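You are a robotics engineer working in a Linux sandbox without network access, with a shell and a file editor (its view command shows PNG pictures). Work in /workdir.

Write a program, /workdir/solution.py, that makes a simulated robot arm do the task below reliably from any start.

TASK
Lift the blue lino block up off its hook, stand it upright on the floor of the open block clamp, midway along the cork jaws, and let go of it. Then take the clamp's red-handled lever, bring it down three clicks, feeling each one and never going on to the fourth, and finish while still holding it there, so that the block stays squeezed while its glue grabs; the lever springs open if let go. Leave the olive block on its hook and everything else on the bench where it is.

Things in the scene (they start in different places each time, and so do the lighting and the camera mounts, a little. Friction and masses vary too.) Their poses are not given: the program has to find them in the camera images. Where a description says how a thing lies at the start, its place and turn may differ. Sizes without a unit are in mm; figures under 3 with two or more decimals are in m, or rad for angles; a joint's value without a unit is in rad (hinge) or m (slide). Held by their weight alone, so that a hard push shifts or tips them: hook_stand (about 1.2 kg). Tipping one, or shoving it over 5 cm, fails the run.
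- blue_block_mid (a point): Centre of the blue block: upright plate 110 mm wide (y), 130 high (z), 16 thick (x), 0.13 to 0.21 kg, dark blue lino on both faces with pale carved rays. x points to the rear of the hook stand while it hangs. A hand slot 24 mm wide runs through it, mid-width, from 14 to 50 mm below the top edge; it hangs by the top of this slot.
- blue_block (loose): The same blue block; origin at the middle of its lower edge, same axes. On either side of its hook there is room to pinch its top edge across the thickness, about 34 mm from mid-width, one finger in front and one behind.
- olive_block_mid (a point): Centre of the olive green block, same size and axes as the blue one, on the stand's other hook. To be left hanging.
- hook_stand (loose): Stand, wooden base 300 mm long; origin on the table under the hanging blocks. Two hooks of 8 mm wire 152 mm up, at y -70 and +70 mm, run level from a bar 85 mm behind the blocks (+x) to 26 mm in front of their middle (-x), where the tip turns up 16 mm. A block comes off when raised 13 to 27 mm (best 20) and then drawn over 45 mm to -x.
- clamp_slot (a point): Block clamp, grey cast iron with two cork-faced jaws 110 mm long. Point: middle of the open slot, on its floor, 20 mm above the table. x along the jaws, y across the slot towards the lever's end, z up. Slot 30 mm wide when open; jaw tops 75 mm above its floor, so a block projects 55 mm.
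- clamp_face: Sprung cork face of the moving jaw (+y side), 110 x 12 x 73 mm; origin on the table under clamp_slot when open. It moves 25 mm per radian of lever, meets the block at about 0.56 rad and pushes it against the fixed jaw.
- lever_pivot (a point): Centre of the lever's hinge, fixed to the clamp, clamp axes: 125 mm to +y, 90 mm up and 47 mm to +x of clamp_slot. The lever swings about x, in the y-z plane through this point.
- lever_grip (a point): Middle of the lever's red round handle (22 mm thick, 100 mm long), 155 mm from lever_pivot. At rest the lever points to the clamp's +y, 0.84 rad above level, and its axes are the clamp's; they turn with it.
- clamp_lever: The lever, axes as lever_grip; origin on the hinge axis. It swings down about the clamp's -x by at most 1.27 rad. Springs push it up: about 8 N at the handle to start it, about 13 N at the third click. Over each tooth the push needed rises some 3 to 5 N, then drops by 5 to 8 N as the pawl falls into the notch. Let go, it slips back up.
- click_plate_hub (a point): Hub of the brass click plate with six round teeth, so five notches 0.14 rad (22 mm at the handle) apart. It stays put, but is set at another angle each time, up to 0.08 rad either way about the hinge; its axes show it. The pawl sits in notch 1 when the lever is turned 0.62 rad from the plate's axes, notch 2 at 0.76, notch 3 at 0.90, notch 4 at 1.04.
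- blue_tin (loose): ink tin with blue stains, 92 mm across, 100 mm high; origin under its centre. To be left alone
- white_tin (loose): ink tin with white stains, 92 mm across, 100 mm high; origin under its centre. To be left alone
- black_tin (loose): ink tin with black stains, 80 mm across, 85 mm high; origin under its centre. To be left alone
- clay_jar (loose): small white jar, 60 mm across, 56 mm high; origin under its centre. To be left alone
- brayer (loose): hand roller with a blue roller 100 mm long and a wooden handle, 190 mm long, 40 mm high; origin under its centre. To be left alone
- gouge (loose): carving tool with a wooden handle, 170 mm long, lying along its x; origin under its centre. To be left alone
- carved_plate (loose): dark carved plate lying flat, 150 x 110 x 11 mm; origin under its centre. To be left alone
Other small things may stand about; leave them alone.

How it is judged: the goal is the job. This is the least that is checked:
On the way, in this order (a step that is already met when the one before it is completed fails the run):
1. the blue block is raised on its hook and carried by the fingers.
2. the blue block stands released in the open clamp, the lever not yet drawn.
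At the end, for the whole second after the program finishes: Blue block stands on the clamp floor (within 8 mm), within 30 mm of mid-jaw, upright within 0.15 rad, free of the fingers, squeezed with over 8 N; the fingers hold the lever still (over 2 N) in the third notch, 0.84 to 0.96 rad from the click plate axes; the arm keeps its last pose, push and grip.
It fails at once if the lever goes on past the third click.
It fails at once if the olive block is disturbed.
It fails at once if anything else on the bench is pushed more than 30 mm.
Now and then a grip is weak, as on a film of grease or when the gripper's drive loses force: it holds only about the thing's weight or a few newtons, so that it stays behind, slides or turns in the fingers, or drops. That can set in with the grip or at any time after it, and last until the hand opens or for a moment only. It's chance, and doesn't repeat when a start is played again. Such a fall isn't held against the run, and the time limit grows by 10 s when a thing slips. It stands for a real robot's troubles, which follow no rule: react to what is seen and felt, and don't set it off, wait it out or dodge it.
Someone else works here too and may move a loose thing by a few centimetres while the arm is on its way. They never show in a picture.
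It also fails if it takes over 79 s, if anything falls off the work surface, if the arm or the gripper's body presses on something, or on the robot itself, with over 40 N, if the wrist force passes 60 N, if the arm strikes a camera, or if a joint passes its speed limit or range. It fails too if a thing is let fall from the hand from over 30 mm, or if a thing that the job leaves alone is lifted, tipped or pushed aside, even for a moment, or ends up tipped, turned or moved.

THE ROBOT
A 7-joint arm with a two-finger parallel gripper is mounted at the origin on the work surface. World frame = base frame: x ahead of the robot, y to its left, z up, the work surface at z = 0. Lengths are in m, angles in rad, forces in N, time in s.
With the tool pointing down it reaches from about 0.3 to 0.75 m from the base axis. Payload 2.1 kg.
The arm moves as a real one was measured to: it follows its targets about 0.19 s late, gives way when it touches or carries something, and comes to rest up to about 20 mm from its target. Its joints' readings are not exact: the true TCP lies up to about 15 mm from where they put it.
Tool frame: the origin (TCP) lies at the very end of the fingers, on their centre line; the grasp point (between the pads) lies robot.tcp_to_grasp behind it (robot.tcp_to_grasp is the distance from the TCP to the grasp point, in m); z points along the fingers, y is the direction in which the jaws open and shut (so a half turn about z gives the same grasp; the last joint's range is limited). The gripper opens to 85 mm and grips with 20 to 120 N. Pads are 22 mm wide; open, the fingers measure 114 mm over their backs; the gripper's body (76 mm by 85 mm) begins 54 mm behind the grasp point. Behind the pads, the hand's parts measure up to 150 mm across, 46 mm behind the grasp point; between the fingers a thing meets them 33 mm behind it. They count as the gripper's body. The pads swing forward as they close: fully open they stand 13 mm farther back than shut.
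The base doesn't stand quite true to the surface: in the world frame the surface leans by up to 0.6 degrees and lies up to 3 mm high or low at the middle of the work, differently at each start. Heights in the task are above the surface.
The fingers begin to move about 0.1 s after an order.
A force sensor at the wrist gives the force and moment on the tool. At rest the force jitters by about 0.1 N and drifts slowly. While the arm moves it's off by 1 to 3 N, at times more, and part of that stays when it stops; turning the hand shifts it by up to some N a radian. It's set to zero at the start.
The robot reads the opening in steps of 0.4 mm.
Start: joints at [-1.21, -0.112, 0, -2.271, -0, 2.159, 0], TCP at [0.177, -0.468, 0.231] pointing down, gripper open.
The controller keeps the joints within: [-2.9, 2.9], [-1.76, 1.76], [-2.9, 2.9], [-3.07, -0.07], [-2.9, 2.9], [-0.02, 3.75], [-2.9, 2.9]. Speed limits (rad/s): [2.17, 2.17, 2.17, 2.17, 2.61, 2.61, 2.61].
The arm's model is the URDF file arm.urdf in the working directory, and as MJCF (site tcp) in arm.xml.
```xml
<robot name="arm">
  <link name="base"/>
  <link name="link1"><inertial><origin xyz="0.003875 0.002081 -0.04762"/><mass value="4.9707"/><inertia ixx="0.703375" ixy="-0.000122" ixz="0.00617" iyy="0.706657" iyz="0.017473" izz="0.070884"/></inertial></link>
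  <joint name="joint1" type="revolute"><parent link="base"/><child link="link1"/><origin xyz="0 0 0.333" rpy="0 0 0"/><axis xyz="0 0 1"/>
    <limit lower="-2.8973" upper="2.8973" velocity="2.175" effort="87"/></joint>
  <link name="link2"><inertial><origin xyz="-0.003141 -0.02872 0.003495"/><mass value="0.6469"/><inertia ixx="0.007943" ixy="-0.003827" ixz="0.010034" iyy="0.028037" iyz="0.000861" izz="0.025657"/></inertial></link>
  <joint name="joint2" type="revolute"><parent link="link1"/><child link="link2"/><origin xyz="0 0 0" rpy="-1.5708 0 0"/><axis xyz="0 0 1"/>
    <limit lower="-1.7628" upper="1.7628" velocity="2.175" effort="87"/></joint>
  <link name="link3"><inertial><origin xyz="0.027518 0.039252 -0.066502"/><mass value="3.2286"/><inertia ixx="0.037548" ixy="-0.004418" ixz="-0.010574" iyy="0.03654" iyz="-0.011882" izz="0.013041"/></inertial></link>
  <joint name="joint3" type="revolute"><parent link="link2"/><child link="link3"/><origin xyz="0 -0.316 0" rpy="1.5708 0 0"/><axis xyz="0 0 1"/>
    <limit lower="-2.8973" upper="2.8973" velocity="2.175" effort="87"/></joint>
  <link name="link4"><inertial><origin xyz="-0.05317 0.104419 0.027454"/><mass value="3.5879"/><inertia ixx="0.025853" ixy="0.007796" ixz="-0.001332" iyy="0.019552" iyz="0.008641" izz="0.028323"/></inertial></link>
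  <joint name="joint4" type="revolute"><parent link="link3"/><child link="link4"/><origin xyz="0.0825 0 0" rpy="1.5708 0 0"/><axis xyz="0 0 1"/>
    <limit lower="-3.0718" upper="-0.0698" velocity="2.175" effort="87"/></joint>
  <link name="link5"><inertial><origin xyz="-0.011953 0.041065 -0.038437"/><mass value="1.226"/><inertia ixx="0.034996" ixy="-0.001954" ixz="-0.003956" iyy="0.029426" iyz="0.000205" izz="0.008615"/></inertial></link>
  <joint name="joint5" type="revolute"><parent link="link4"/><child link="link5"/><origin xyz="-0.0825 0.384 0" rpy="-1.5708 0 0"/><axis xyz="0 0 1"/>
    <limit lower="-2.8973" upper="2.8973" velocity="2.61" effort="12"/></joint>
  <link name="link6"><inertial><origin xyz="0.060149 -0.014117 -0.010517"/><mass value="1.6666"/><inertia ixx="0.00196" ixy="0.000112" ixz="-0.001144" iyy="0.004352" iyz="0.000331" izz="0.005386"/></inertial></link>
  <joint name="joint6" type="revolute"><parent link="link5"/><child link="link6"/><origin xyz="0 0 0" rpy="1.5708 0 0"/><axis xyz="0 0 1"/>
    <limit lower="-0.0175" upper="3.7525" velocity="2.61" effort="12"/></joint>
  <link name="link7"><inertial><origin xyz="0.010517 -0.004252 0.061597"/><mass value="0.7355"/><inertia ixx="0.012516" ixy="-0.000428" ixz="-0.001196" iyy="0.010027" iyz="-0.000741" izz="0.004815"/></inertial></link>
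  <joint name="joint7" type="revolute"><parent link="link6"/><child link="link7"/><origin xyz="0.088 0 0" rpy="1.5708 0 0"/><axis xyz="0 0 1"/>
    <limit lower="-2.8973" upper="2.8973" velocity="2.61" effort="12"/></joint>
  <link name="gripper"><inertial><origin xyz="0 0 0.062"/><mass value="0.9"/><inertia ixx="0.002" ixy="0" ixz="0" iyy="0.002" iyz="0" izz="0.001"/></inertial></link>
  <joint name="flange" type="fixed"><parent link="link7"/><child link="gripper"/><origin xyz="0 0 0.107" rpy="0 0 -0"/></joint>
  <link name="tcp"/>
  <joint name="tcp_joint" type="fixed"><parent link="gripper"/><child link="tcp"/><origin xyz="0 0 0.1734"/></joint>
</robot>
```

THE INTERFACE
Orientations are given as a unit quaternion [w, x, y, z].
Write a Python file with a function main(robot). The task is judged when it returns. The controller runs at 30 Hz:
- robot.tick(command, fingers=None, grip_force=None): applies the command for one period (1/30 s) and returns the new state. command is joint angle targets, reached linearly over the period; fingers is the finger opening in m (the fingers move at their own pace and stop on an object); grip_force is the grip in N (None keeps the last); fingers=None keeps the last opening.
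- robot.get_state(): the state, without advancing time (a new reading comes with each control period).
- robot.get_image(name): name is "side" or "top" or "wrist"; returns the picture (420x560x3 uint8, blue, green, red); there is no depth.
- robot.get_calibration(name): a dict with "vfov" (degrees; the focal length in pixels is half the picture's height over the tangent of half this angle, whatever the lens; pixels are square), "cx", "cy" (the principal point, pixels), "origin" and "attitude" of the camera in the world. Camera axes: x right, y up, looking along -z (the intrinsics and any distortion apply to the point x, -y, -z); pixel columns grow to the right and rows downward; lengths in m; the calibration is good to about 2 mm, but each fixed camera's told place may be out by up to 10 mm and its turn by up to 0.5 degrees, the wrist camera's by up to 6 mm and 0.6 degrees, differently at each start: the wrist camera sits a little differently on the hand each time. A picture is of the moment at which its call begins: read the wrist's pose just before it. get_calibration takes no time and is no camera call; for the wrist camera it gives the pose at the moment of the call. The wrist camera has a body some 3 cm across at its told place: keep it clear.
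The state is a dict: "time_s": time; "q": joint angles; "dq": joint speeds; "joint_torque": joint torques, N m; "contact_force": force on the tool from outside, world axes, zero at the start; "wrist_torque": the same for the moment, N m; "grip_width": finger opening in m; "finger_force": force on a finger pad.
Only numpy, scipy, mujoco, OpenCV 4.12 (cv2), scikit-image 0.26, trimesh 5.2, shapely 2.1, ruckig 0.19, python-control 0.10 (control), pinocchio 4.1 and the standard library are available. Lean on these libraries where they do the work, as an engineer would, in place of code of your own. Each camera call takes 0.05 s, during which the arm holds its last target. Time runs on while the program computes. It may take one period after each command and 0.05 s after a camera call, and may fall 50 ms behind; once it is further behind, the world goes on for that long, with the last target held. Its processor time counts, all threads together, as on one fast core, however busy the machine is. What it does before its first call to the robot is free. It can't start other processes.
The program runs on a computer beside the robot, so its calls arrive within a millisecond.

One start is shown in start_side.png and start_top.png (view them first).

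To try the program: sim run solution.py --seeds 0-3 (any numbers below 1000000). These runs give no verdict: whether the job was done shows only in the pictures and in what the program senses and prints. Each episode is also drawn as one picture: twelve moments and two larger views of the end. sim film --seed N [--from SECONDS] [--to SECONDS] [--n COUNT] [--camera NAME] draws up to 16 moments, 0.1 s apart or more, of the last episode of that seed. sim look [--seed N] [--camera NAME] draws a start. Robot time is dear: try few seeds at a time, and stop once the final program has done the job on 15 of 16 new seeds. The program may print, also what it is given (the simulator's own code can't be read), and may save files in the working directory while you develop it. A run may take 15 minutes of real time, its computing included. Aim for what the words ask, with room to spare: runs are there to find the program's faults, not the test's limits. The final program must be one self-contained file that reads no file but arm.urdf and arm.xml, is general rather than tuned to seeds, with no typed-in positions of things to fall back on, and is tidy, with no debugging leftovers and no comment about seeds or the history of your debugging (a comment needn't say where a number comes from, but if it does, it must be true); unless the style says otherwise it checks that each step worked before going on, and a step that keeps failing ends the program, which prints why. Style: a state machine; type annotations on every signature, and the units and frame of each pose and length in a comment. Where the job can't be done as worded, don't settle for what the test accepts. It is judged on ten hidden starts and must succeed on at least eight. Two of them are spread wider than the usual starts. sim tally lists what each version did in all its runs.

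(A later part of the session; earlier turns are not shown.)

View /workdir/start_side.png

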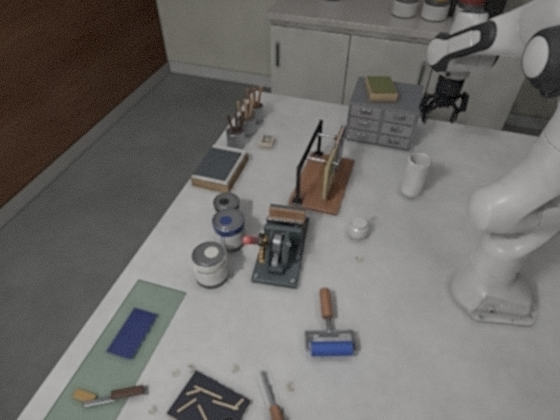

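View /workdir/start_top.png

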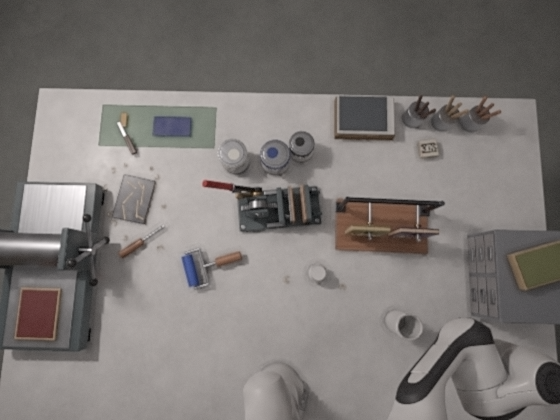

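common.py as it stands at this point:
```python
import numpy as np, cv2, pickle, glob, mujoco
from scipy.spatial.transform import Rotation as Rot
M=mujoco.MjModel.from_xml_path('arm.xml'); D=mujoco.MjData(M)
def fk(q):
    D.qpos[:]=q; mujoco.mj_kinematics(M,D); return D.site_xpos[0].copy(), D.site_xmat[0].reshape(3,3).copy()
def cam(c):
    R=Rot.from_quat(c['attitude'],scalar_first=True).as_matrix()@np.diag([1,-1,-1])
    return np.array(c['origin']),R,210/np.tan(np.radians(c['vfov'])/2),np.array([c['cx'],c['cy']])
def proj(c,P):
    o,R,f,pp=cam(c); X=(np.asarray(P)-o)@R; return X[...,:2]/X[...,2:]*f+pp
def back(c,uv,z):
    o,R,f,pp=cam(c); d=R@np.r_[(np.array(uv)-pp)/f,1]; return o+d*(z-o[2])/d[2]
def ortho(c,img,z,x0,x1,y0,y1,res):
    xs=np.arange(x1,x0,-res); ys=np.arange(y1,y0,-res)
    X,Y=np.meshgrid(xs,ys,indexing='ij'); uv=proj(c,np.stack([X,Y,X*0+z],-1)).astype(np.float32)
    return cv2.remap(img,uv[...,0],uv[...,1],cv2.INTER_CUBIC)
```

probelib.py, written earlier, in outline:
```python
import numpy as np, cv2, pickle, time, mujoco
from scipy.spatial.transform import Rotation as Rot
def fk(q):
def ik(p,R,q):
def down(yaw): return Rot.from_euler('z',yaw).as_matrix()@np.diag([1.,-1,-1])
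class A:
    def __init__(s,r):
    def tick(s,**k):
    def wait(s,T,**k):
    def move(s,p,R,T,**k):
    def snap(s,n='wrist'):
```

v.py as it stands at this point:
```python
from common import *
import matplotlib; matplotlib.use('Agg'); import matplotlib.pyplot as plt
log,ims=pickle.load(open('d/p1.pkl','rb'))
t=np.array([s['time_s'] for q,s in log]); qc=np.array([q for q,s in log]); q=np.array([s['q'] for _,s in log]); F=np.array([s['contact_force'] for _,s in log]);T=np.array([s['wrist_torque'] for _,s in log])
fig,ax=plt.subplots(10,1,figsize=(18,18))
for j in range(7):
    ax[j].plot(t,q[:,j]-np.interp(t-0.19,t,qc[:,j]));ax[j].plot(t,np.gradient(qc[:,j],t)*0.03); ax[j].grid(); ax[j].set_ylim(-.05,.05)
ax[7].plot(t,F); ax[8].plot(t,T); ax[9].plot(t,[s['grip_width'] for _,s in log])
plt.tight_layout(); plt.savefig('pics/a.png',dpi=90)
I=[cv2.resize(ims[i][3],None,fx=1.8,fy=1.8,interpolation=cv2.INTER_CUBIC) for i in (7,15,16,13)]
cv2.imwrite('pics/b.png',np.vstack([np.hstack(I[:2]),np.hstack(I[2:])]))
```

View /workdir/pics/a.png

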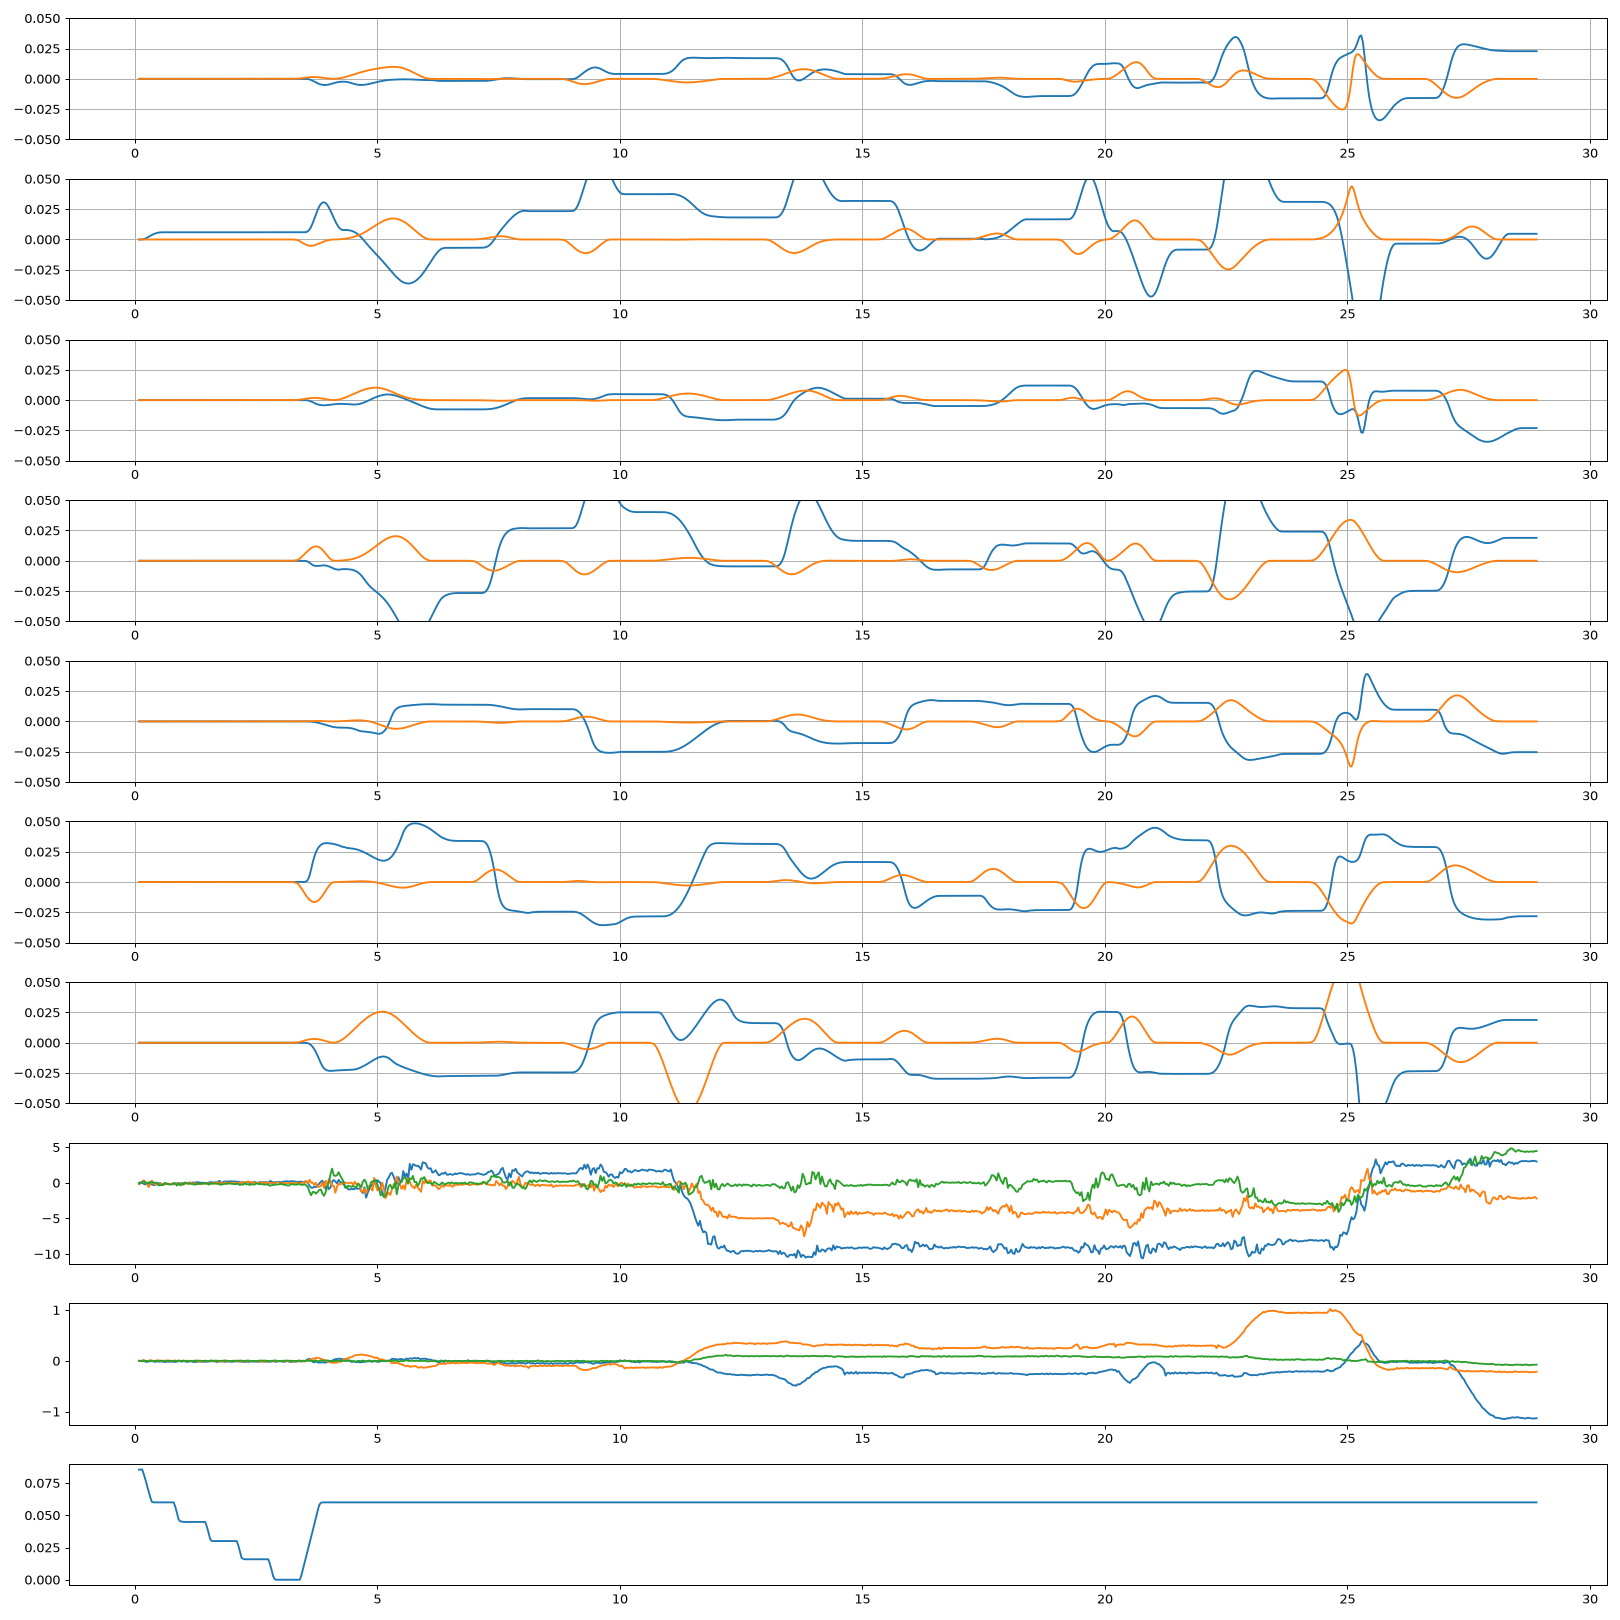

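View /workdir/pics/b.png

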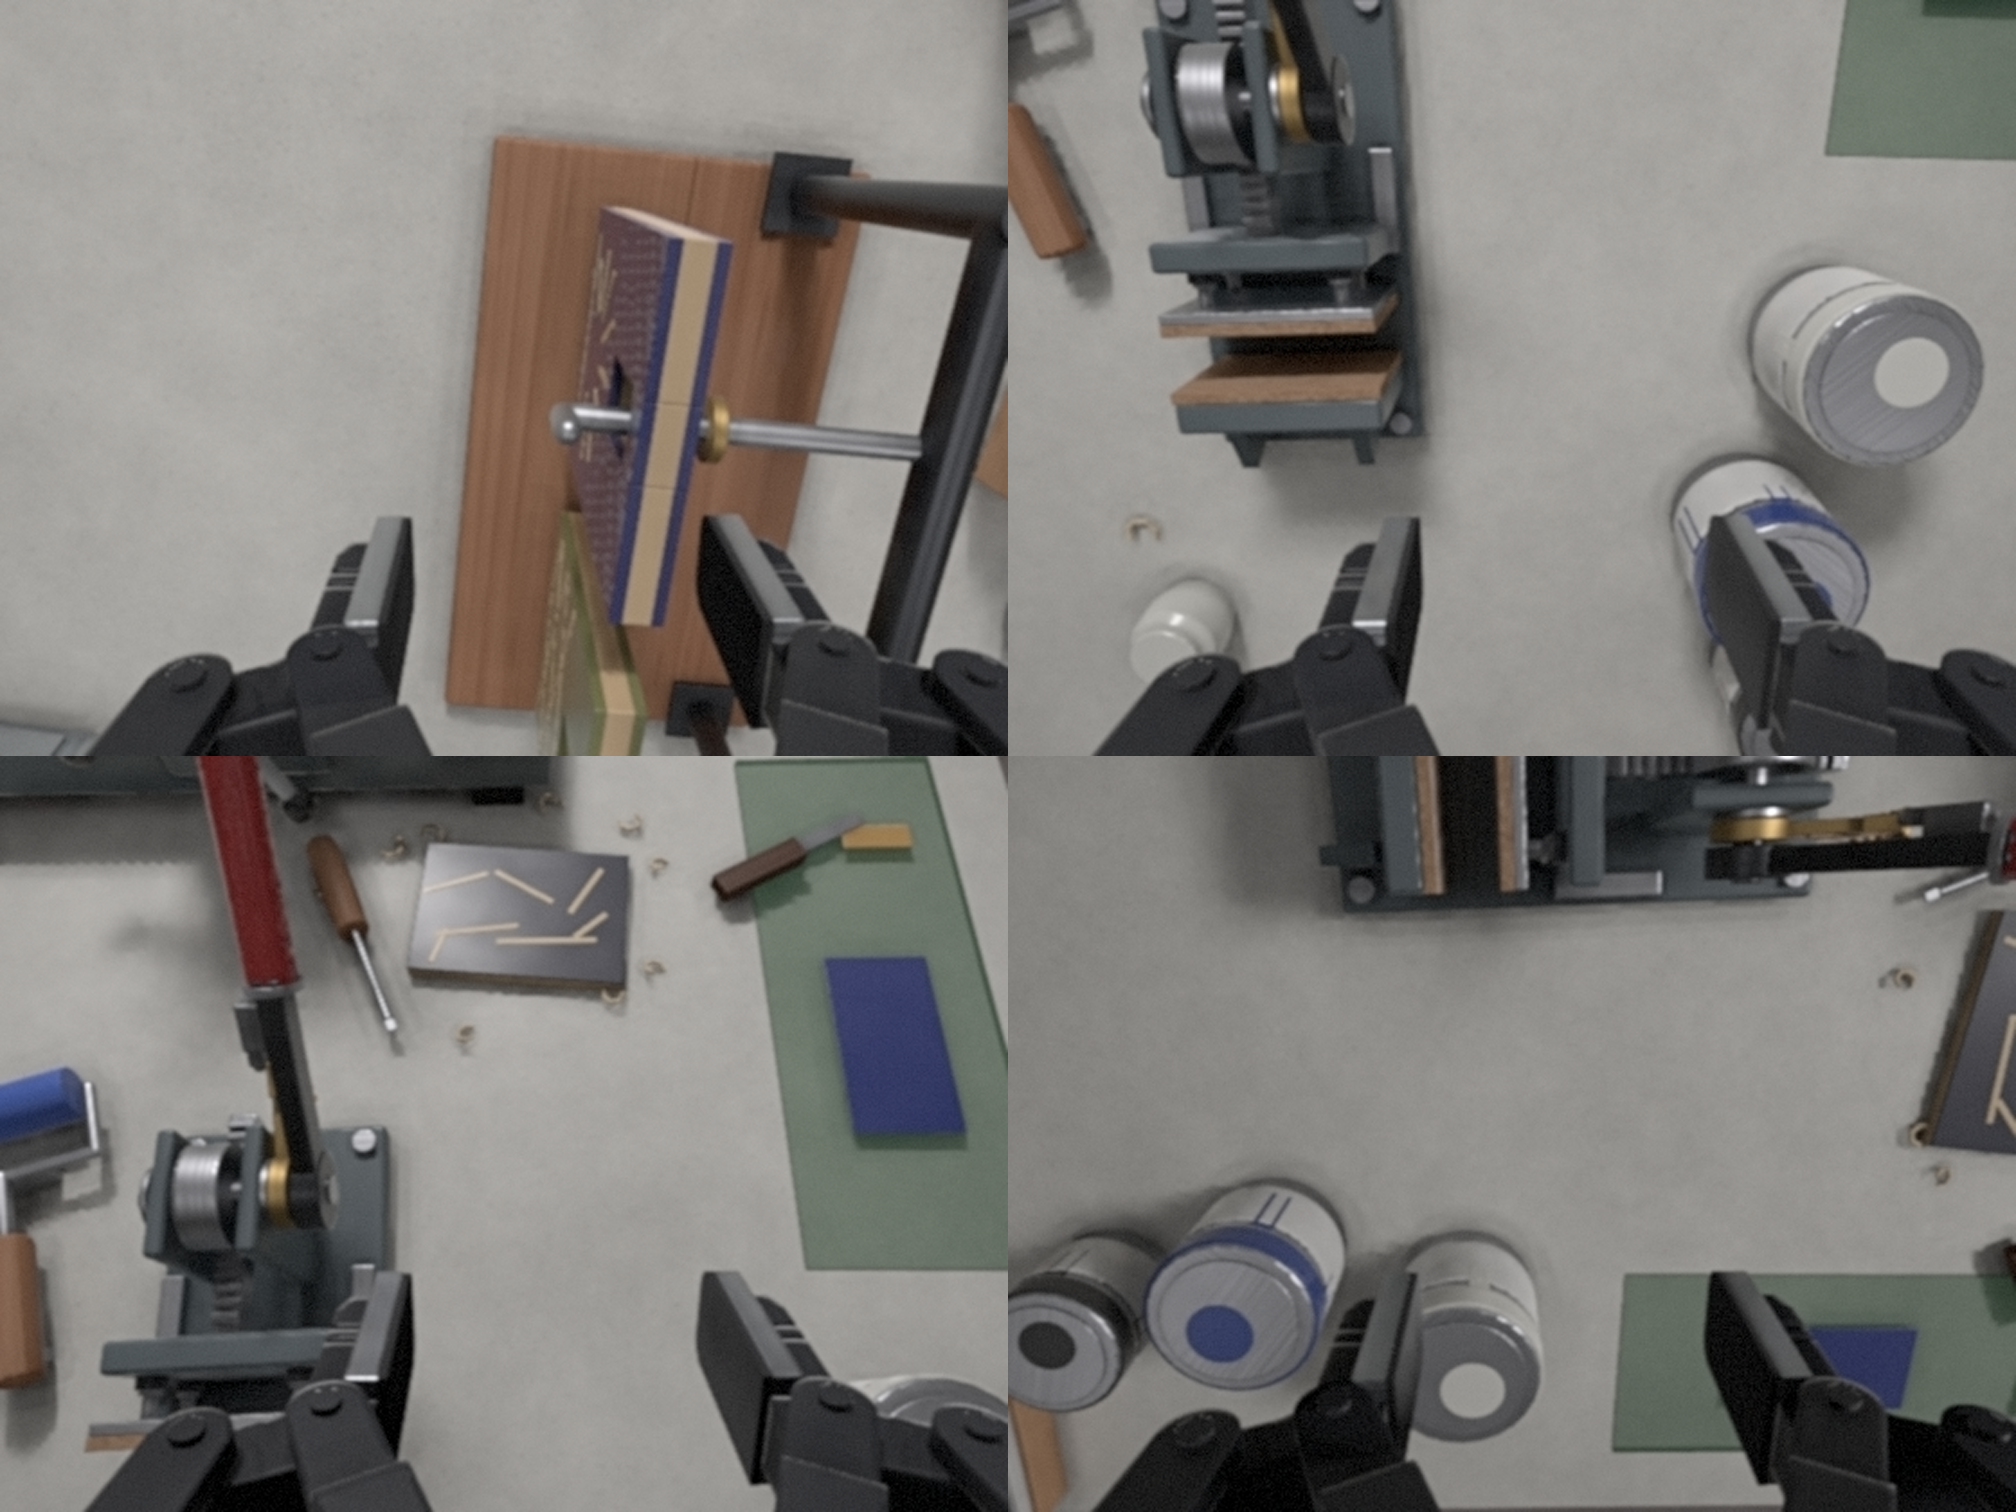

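```bash
cd /workdir; cat > ident.py <<'E'
from common import *
from scipy.optimize import least_squares
import matplotlib; matplotlib.use('Agg'); import matplotlib.pyplot as plt
log,ims=pickle.load(open('d/p1.pkl','rb'))
t=np.array([s['time_s'] for q,s in log]); qc=np.array([q for q,s in log]); q=np.array([s['q'] for _,s in log]); dq=np.array([s['dq'] for _,s in log]); tau=np.array([s['joint_torque'] for _,s in log])
ddq=np.gradient(dq,t,axis=0)
Js=[];G=[];In=[]
for a,b,c in zip(q,dq,ddq):
    D.qpos[:]=a;D.qvel[:]=0;D.qacc[:]=0;mujoco.mj_inverse(M,D); g=D.qfrc_inverse.copy();G.append(g)
    D.qvel[:]=b;D.qacc[:]=c;mujoco.mj_inverse(M,D); In.append(D.qfrc_inverse-g)
    J=np.zeros((6,7)); p=D.site_xpos[0]-0.1734*D.site_xmat[0].reshape(3,3)[:,2]; mujoco.mj_jac(M,D,J[:3],J[3:],p,8); Js.append(J)
Js=np.array(Js);G=np.array(G);In=np.array(In)
fig,ax=plt.subplots(7,1,figsize=(18,14))
for kx in (400,750):
  e=np.stack([np.interp(t-0.03,t,qc[:,j]) for j in range(7)],1)-q
  Kx=np.array([kx]*3+[15]*3);Kd=np.array([37]*3+[2]*3)
  u=e*[40,30,50,25,35,25,10]-dq*[4,6,5,5,3,2,1]+np.einsum('nij,ni->nj',Js,Kx*np.einsum('nij,nj->ni',Js,e)-Kd*np.einsum('nij,nj->ni',Js,dq))
  for j in range(7): ax[j].plot(t,u[:,j]-In[:,j])
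for j in range(7): ax[j].plot(t,tau[:,j]-G[:,j]-In[:,j],'k',lw=.5); ax[j].plot(t,np.tanh(dq[:,j]/.01)*.5,'r',lw=.5);ax[j].grid()
plt.tight_layout(); plt.savefig('pics/a.png',dpi=90)
E
python ident.py
```

View /workdir/pics/a.png

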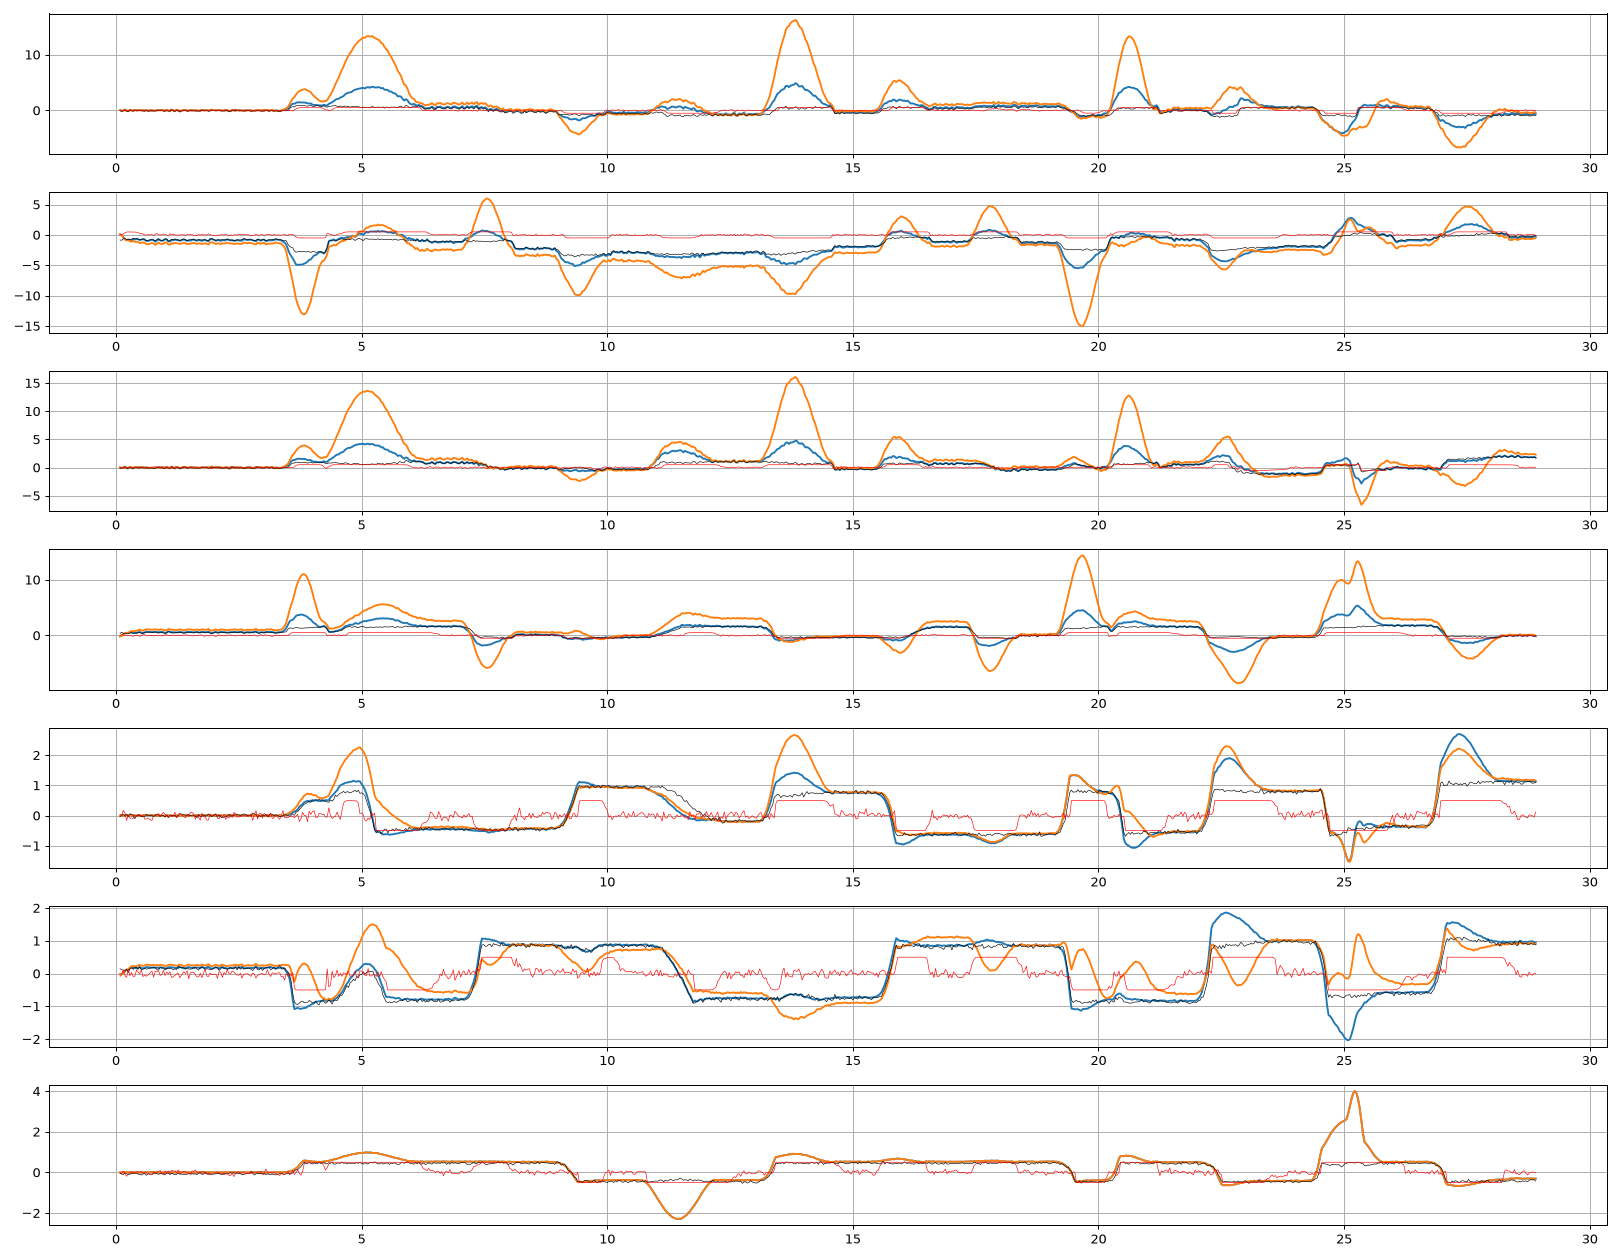

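```bash
cd /workdir; sed -i '/^fig,ax/,$d' ident.py; cat >> ident.py <<'E'
def res(x):
  e=np.stack([np.interp(t-x[0],t,qc[:,j]) for j in range(7)],1)-q
  Kx=np.array([x[1]]*3+[x[2]]*3);Kd=np.array([x[3]]*3+[x[4]]*3)
  u=e*x[5:12]-dq*x[12:19]+np.einsum('nij,ni->nj',Js,Kx*np.einsum('nij,nj->ni',Js,e)-Kd*np.einsum('nij,nj->ni',Js,dq))
  return (u-(tau-G)).ravel()
r=least_squares(res,[.05,400,15,37,2,40,30,50,25,35,25,10,4,6,5,5,3,2,1],loss='soft_l1',f_scale=.1); print(r.x.round(3),r.fun.reshape(-1,7).std(0))
for j in range(7):
    m=abs(dq[:,j])>.03; print(j,np.linalg.lstsq(np.c_[np.sign(dq[m,j]),dq[m,j],np.ones(m.sum())],(tau-G-In)[m,j],rcond=None)[0])
E
python ident.py
```

```text
[7.20000e-02 3.77327e+02 1.45140e+01 3.46850e+01 1.95300e+00 4.65320e+01
 2.87830e+01 5.03750e+01 2.58370e+01 3.45840e+01 2.49940e+01 8.86700e+00
 6.25600e+00 6.37000e+00 5.44200e+00 5.63200e+00 3.27100e+00 2.05600e+00
 8.62000e-01] [0.10960201 0.08791409 0.09972844 0.07085849 0.049085   0.04259323
 0.11860588]
0 [ 0.73423074 -0.07584925 -0.17567334]
1 [ 1.10063337  0.20097722 -1.56424884]
2 [ 0.95863242 -1.00038905  0.09712348]
3 [ 0.93887704 -0.05378499  0.57625237]
4 [0.68610789 0.07831221 0.16408608]
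5 [ 0.86425752 -0.05608022  0.05501381]
6 [ 0.45784411 -0.03222466  0.00613125]
```

```bash
cd /workdir; cat > offsim.py <<'E'
import numpy as np, mujoco, collections
class Fake:
    tcp_to_grasp=0.0187
    def __init__(s,fr=1.0,ext=None):
        s.m=mujoco.MjModel.from_xml_path('arm.xml'); s.m.opt.gravity[:]=0; s.m.opt.timestep=1/600; s.m.opt.noslip_iterations=3
        s.m.dof_frictionloss[:]=np.array([.75,1.1,.9,.95,.7,.86,.46])*fr
        s.m.dof_solimp[:,:2]=0.999; s.m.dof_solref[:,0]=0.004
        s.d=mujoco.MjData(s.m); s.d.qpos[:]=[-1.21,-0.112,0,-2.271,0,2.159,0]; s.c=s.d.qpos.copy(); s.buf=collections.deque([s.c]*47); s.ext=ext; mujoco.mj_forward(s.m,s.d); s.F=np.zeros(3)
    def get_state(s): return dict(time_s=s.d.time,q=s.d.qpos.copy(),dq=s.d.qvel+np.random.randn(7)*.002,contact_force=s.F.copy(),wrist_torque=np.zeros(3),grip_width=.08,finger_force=0)
    def tick(s,c,fingers=None,grip_force=None):
        J=np.zeros((6,7));Jt=np.zeros((3,7))
        for i in range(20):
            s.buf.append(s.c+(c-s.c)*(i+1)/20); u=s.buf.popleft(); d=s.d
            p=d.site_xpos[0]-0.1734*d.site_xmat[0].reshape(3,3)[:,2]; mujoco.mj_jac(s.m,d,J[:3],J[3:],p,8); e=u-d.qpos
            tau=e*[40,30,50,25,35,25,10]-d.qvel*[4,6,5,5,3,2,1]+J.T@(np.array([400]*3+[15]*3)*(J@e)-np.array([37]*3+[2]*3)*(J@d.qvel))
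            mujoco.mj_jacSite(s.m,d,Jt,None,0); s.F=s.ext(d) if s.ext else np.zeros(3)
            d.qfrc_applied[:]=tau+d.qfrc_bias+Jt.T@(s.F+[0,0,-2.]); mujoco.mj_step(s.m,d)
        s.c=np.array(c); return s.get_state()
E
cat > tune.py <<'E'
from probelib import *
from offsim import Fake
import collections
import matplotlib; matplotlib.use('Agg'); import matplotlib.pyplot as plt
KQ=np.diag([40,30,50,25,35,25,10.]);DQ=np.diag([4,6,5,5,3,2,1.]);KX=np.diag([400]*3+[15.]*3);DX=np.diag([37]*3+[2.]*3);FR=np.array([.75,1.1,.9,.95,.7,.86,.46])
class B(A):
    def __init__(s,r,kp,ki,ff,fb):
        super().__init__(r); s.h=collections.deque([s.q.copy()]*4,maxlen=4); s.I=np.zeros(7); s.k=kp,ki,ff,fb; s.E=[]; s.dir=np.zeros(7)
    def tick(s,**k):
        kp,ki,ff,fb=s.k
        v=(s.q-s.h[-1])*30; acc=(s.q-2*s.h[-1]+s.h[-2])*900
        ex=0.6*s.h[-3]+0.4*s.h[-4]; s.h.append(s.q.copy())
        e=ex-s.s['q']
        p,R=fk(s.q); mujoco.mj_comPos(M,D); J=np.zeros((6,7)); mujoco.mj_jac(M,D,J[:3],J[3:],p-.1734*R[:,2],8)
        mujoco.mj_crb(M,D); ma=np.zeros(7); mujoco.mj_mulM(M,D,ma,acc)
        K=KQ+J.T@KX@J
        s.I+=ki*e/30
        fr=FR*np.tanh(v/.01+0*e)*ff+FR*fb*np.tanh(e/.003)
        c=s.q+np.linalg.solve(K,(DQ+J.T@DX@J)@v+fr+ma)+s.I+kp*e
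        s.s=s.r.tick(c); a,Ra=fk(s.s['q']); b,Rb=fk(0.6*s.h[-3]+0.4*s.h[-4]); s.E.append(np.r_[a-b,Rot.from_matrix(Ra@Rb.T).as_rotvec()*.13])
cfg=[(0,0,0,0),(0.3,2.5,.7,0),(0.5,4,.7,0),(0.3,2.5,.6,.3),(0.5,3,.5,.5),(.8,4,.7,.2)]
fig,ax=plt.subplots(len(cfg),2,figsize=(20,14))
for i,k in enumerate(cfg):
  for j,fr in enumerate((.7,1.3)):
    a=B(Fake(fr),*k); y=-1.4
    for p,R,T in [([.56,-.34,.28],down(y),2),([.57,-.35,.21],down(y),.8),([.572,-.35,.135],down(y),1),([.572,-.35,.155],down(y),.7),([.5,-.36,.155],down(y),1),([.5,-.36,.3],down(y),1),([.55,.1,.25],down(0),2),([.553,.103,.25],down(0),.3),([.553,.103,.12],down(0),2)]:
        a.move(p,R,T); a.wait(.8)
    ax[i,j].plot(np.arange(len(a.E))/30,np.array(a.E)*1e3); ax[i,j].set_ylim(-8,8); ax[i,j].grid(); ax[i,j].set_title(str(k)+str(np.abs(a.E).mean(0).round(4)*1e3))
plt.tight_layout(); plt.savefig('pics/a.png',dpi=90)
E
python tune.py
```

View /workdir/pics/a.png

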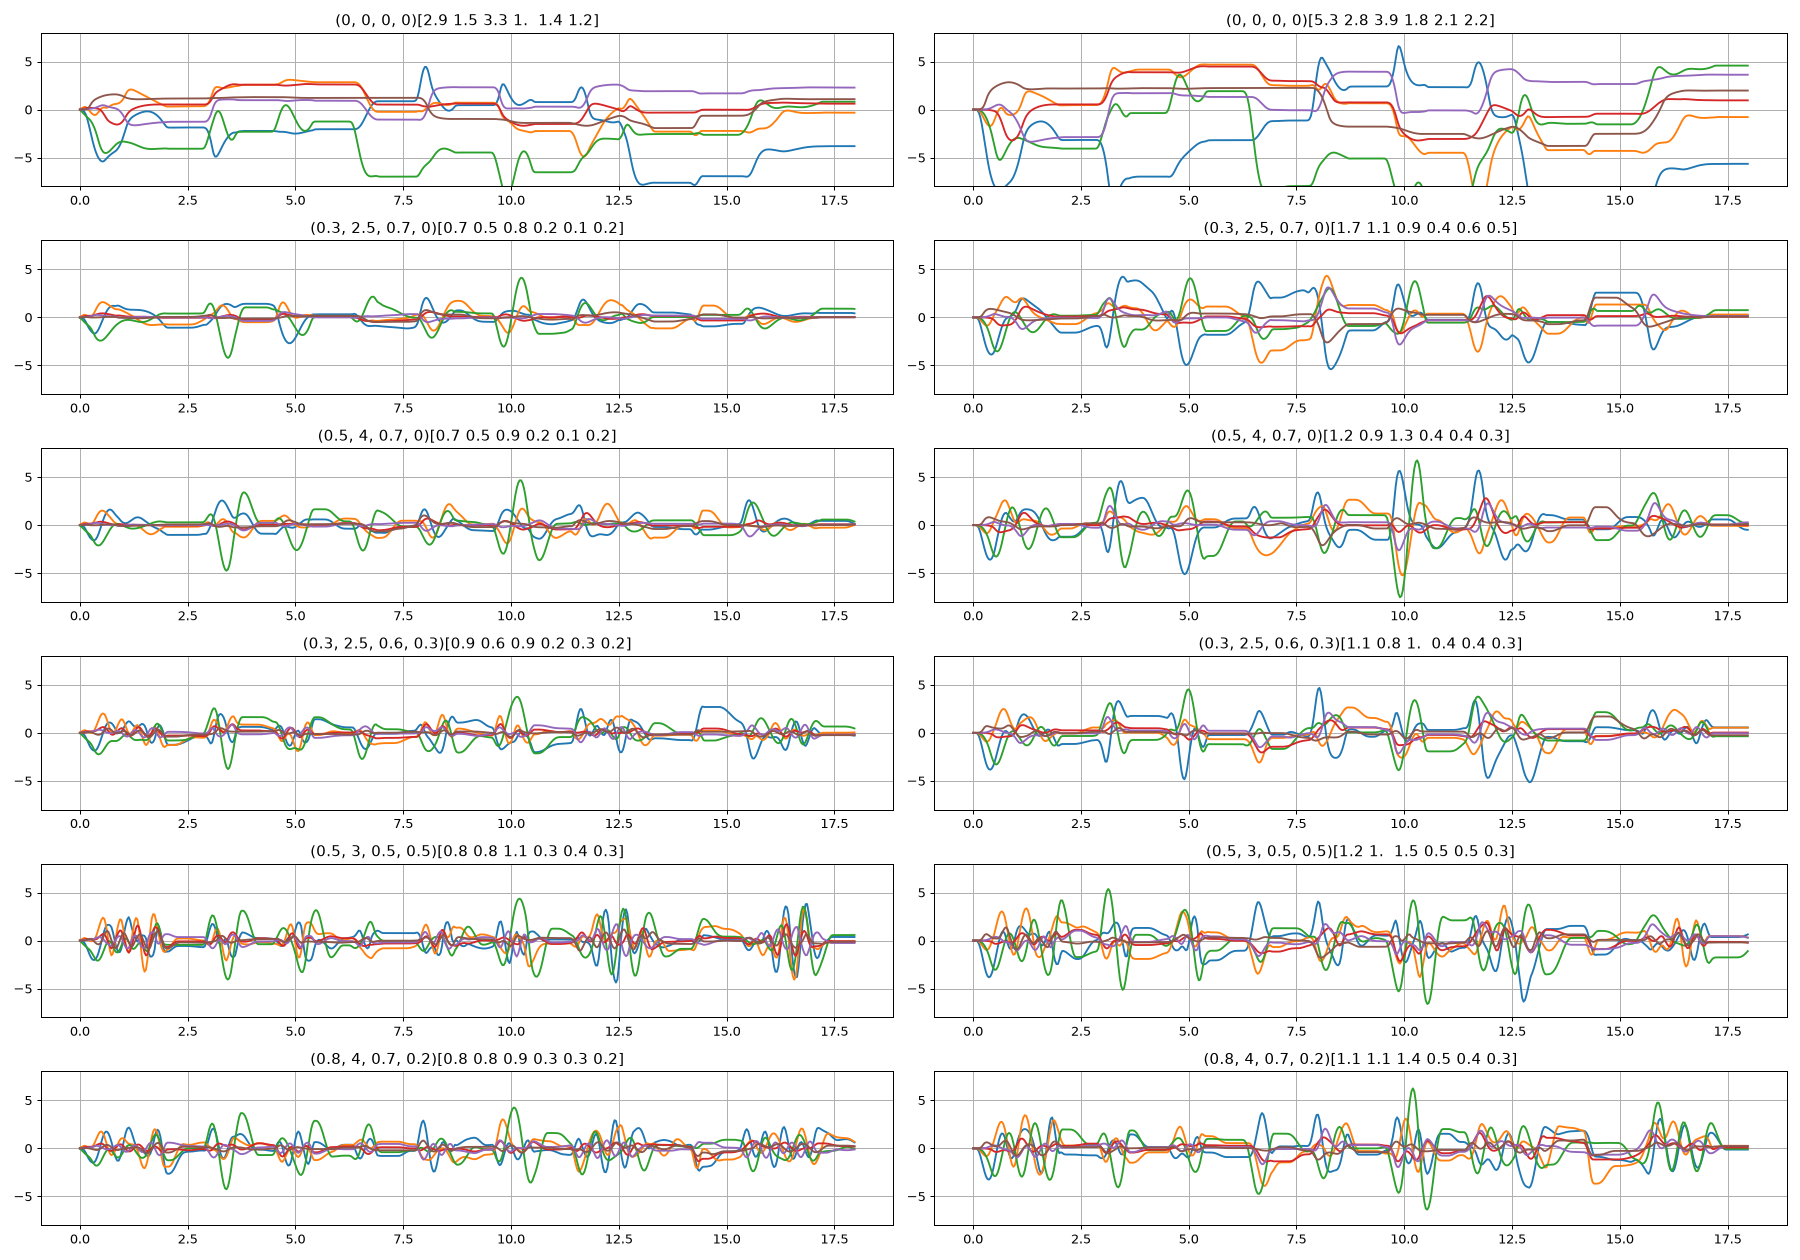

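```bash
cd /workdir; cat > v.py <<'E'
from common import *
import matplotlib; matplotlib.use('Agg'); import matplotlib.pyplot as plt
log,ims=pickle.load(open('d/p1.pkl','rb'))
fig,ax=plt.subplots(2,3,figsize=(21,14)); ax=ax.ravel()
def show(a,i,z,x0,x1,y0,y1):
    n,s,c,im=ims[i]; a.imshow(ortho(c,im,z,x0,x1,y0,y1,.0004)[...,::-1],extent=(y1,y0,x0,x1)); a.set_title(f'{i} z={z}'); a.grid(alpha=.3)
show(ax[0],6,.015,.48,.76,-.55,-.18);show(ax[1],6,.17,.5,.72,-.5,-.2);show(ax[2],7,.17,.55,.68,-.39,-.24)
show(ax[3],15,.095,.4,.58,.04,.22);show(ax[4],18,.015,.35,.65,0.,.42);show(ax[5],11,.095,.44,.56,.04,.17)
plt.tight_layout(); plt.savefig('pics/a.png',dpi=90)
E
python v.py
```

View /workdir/pics/a.png

View /workdir/pics/film_9_0.png

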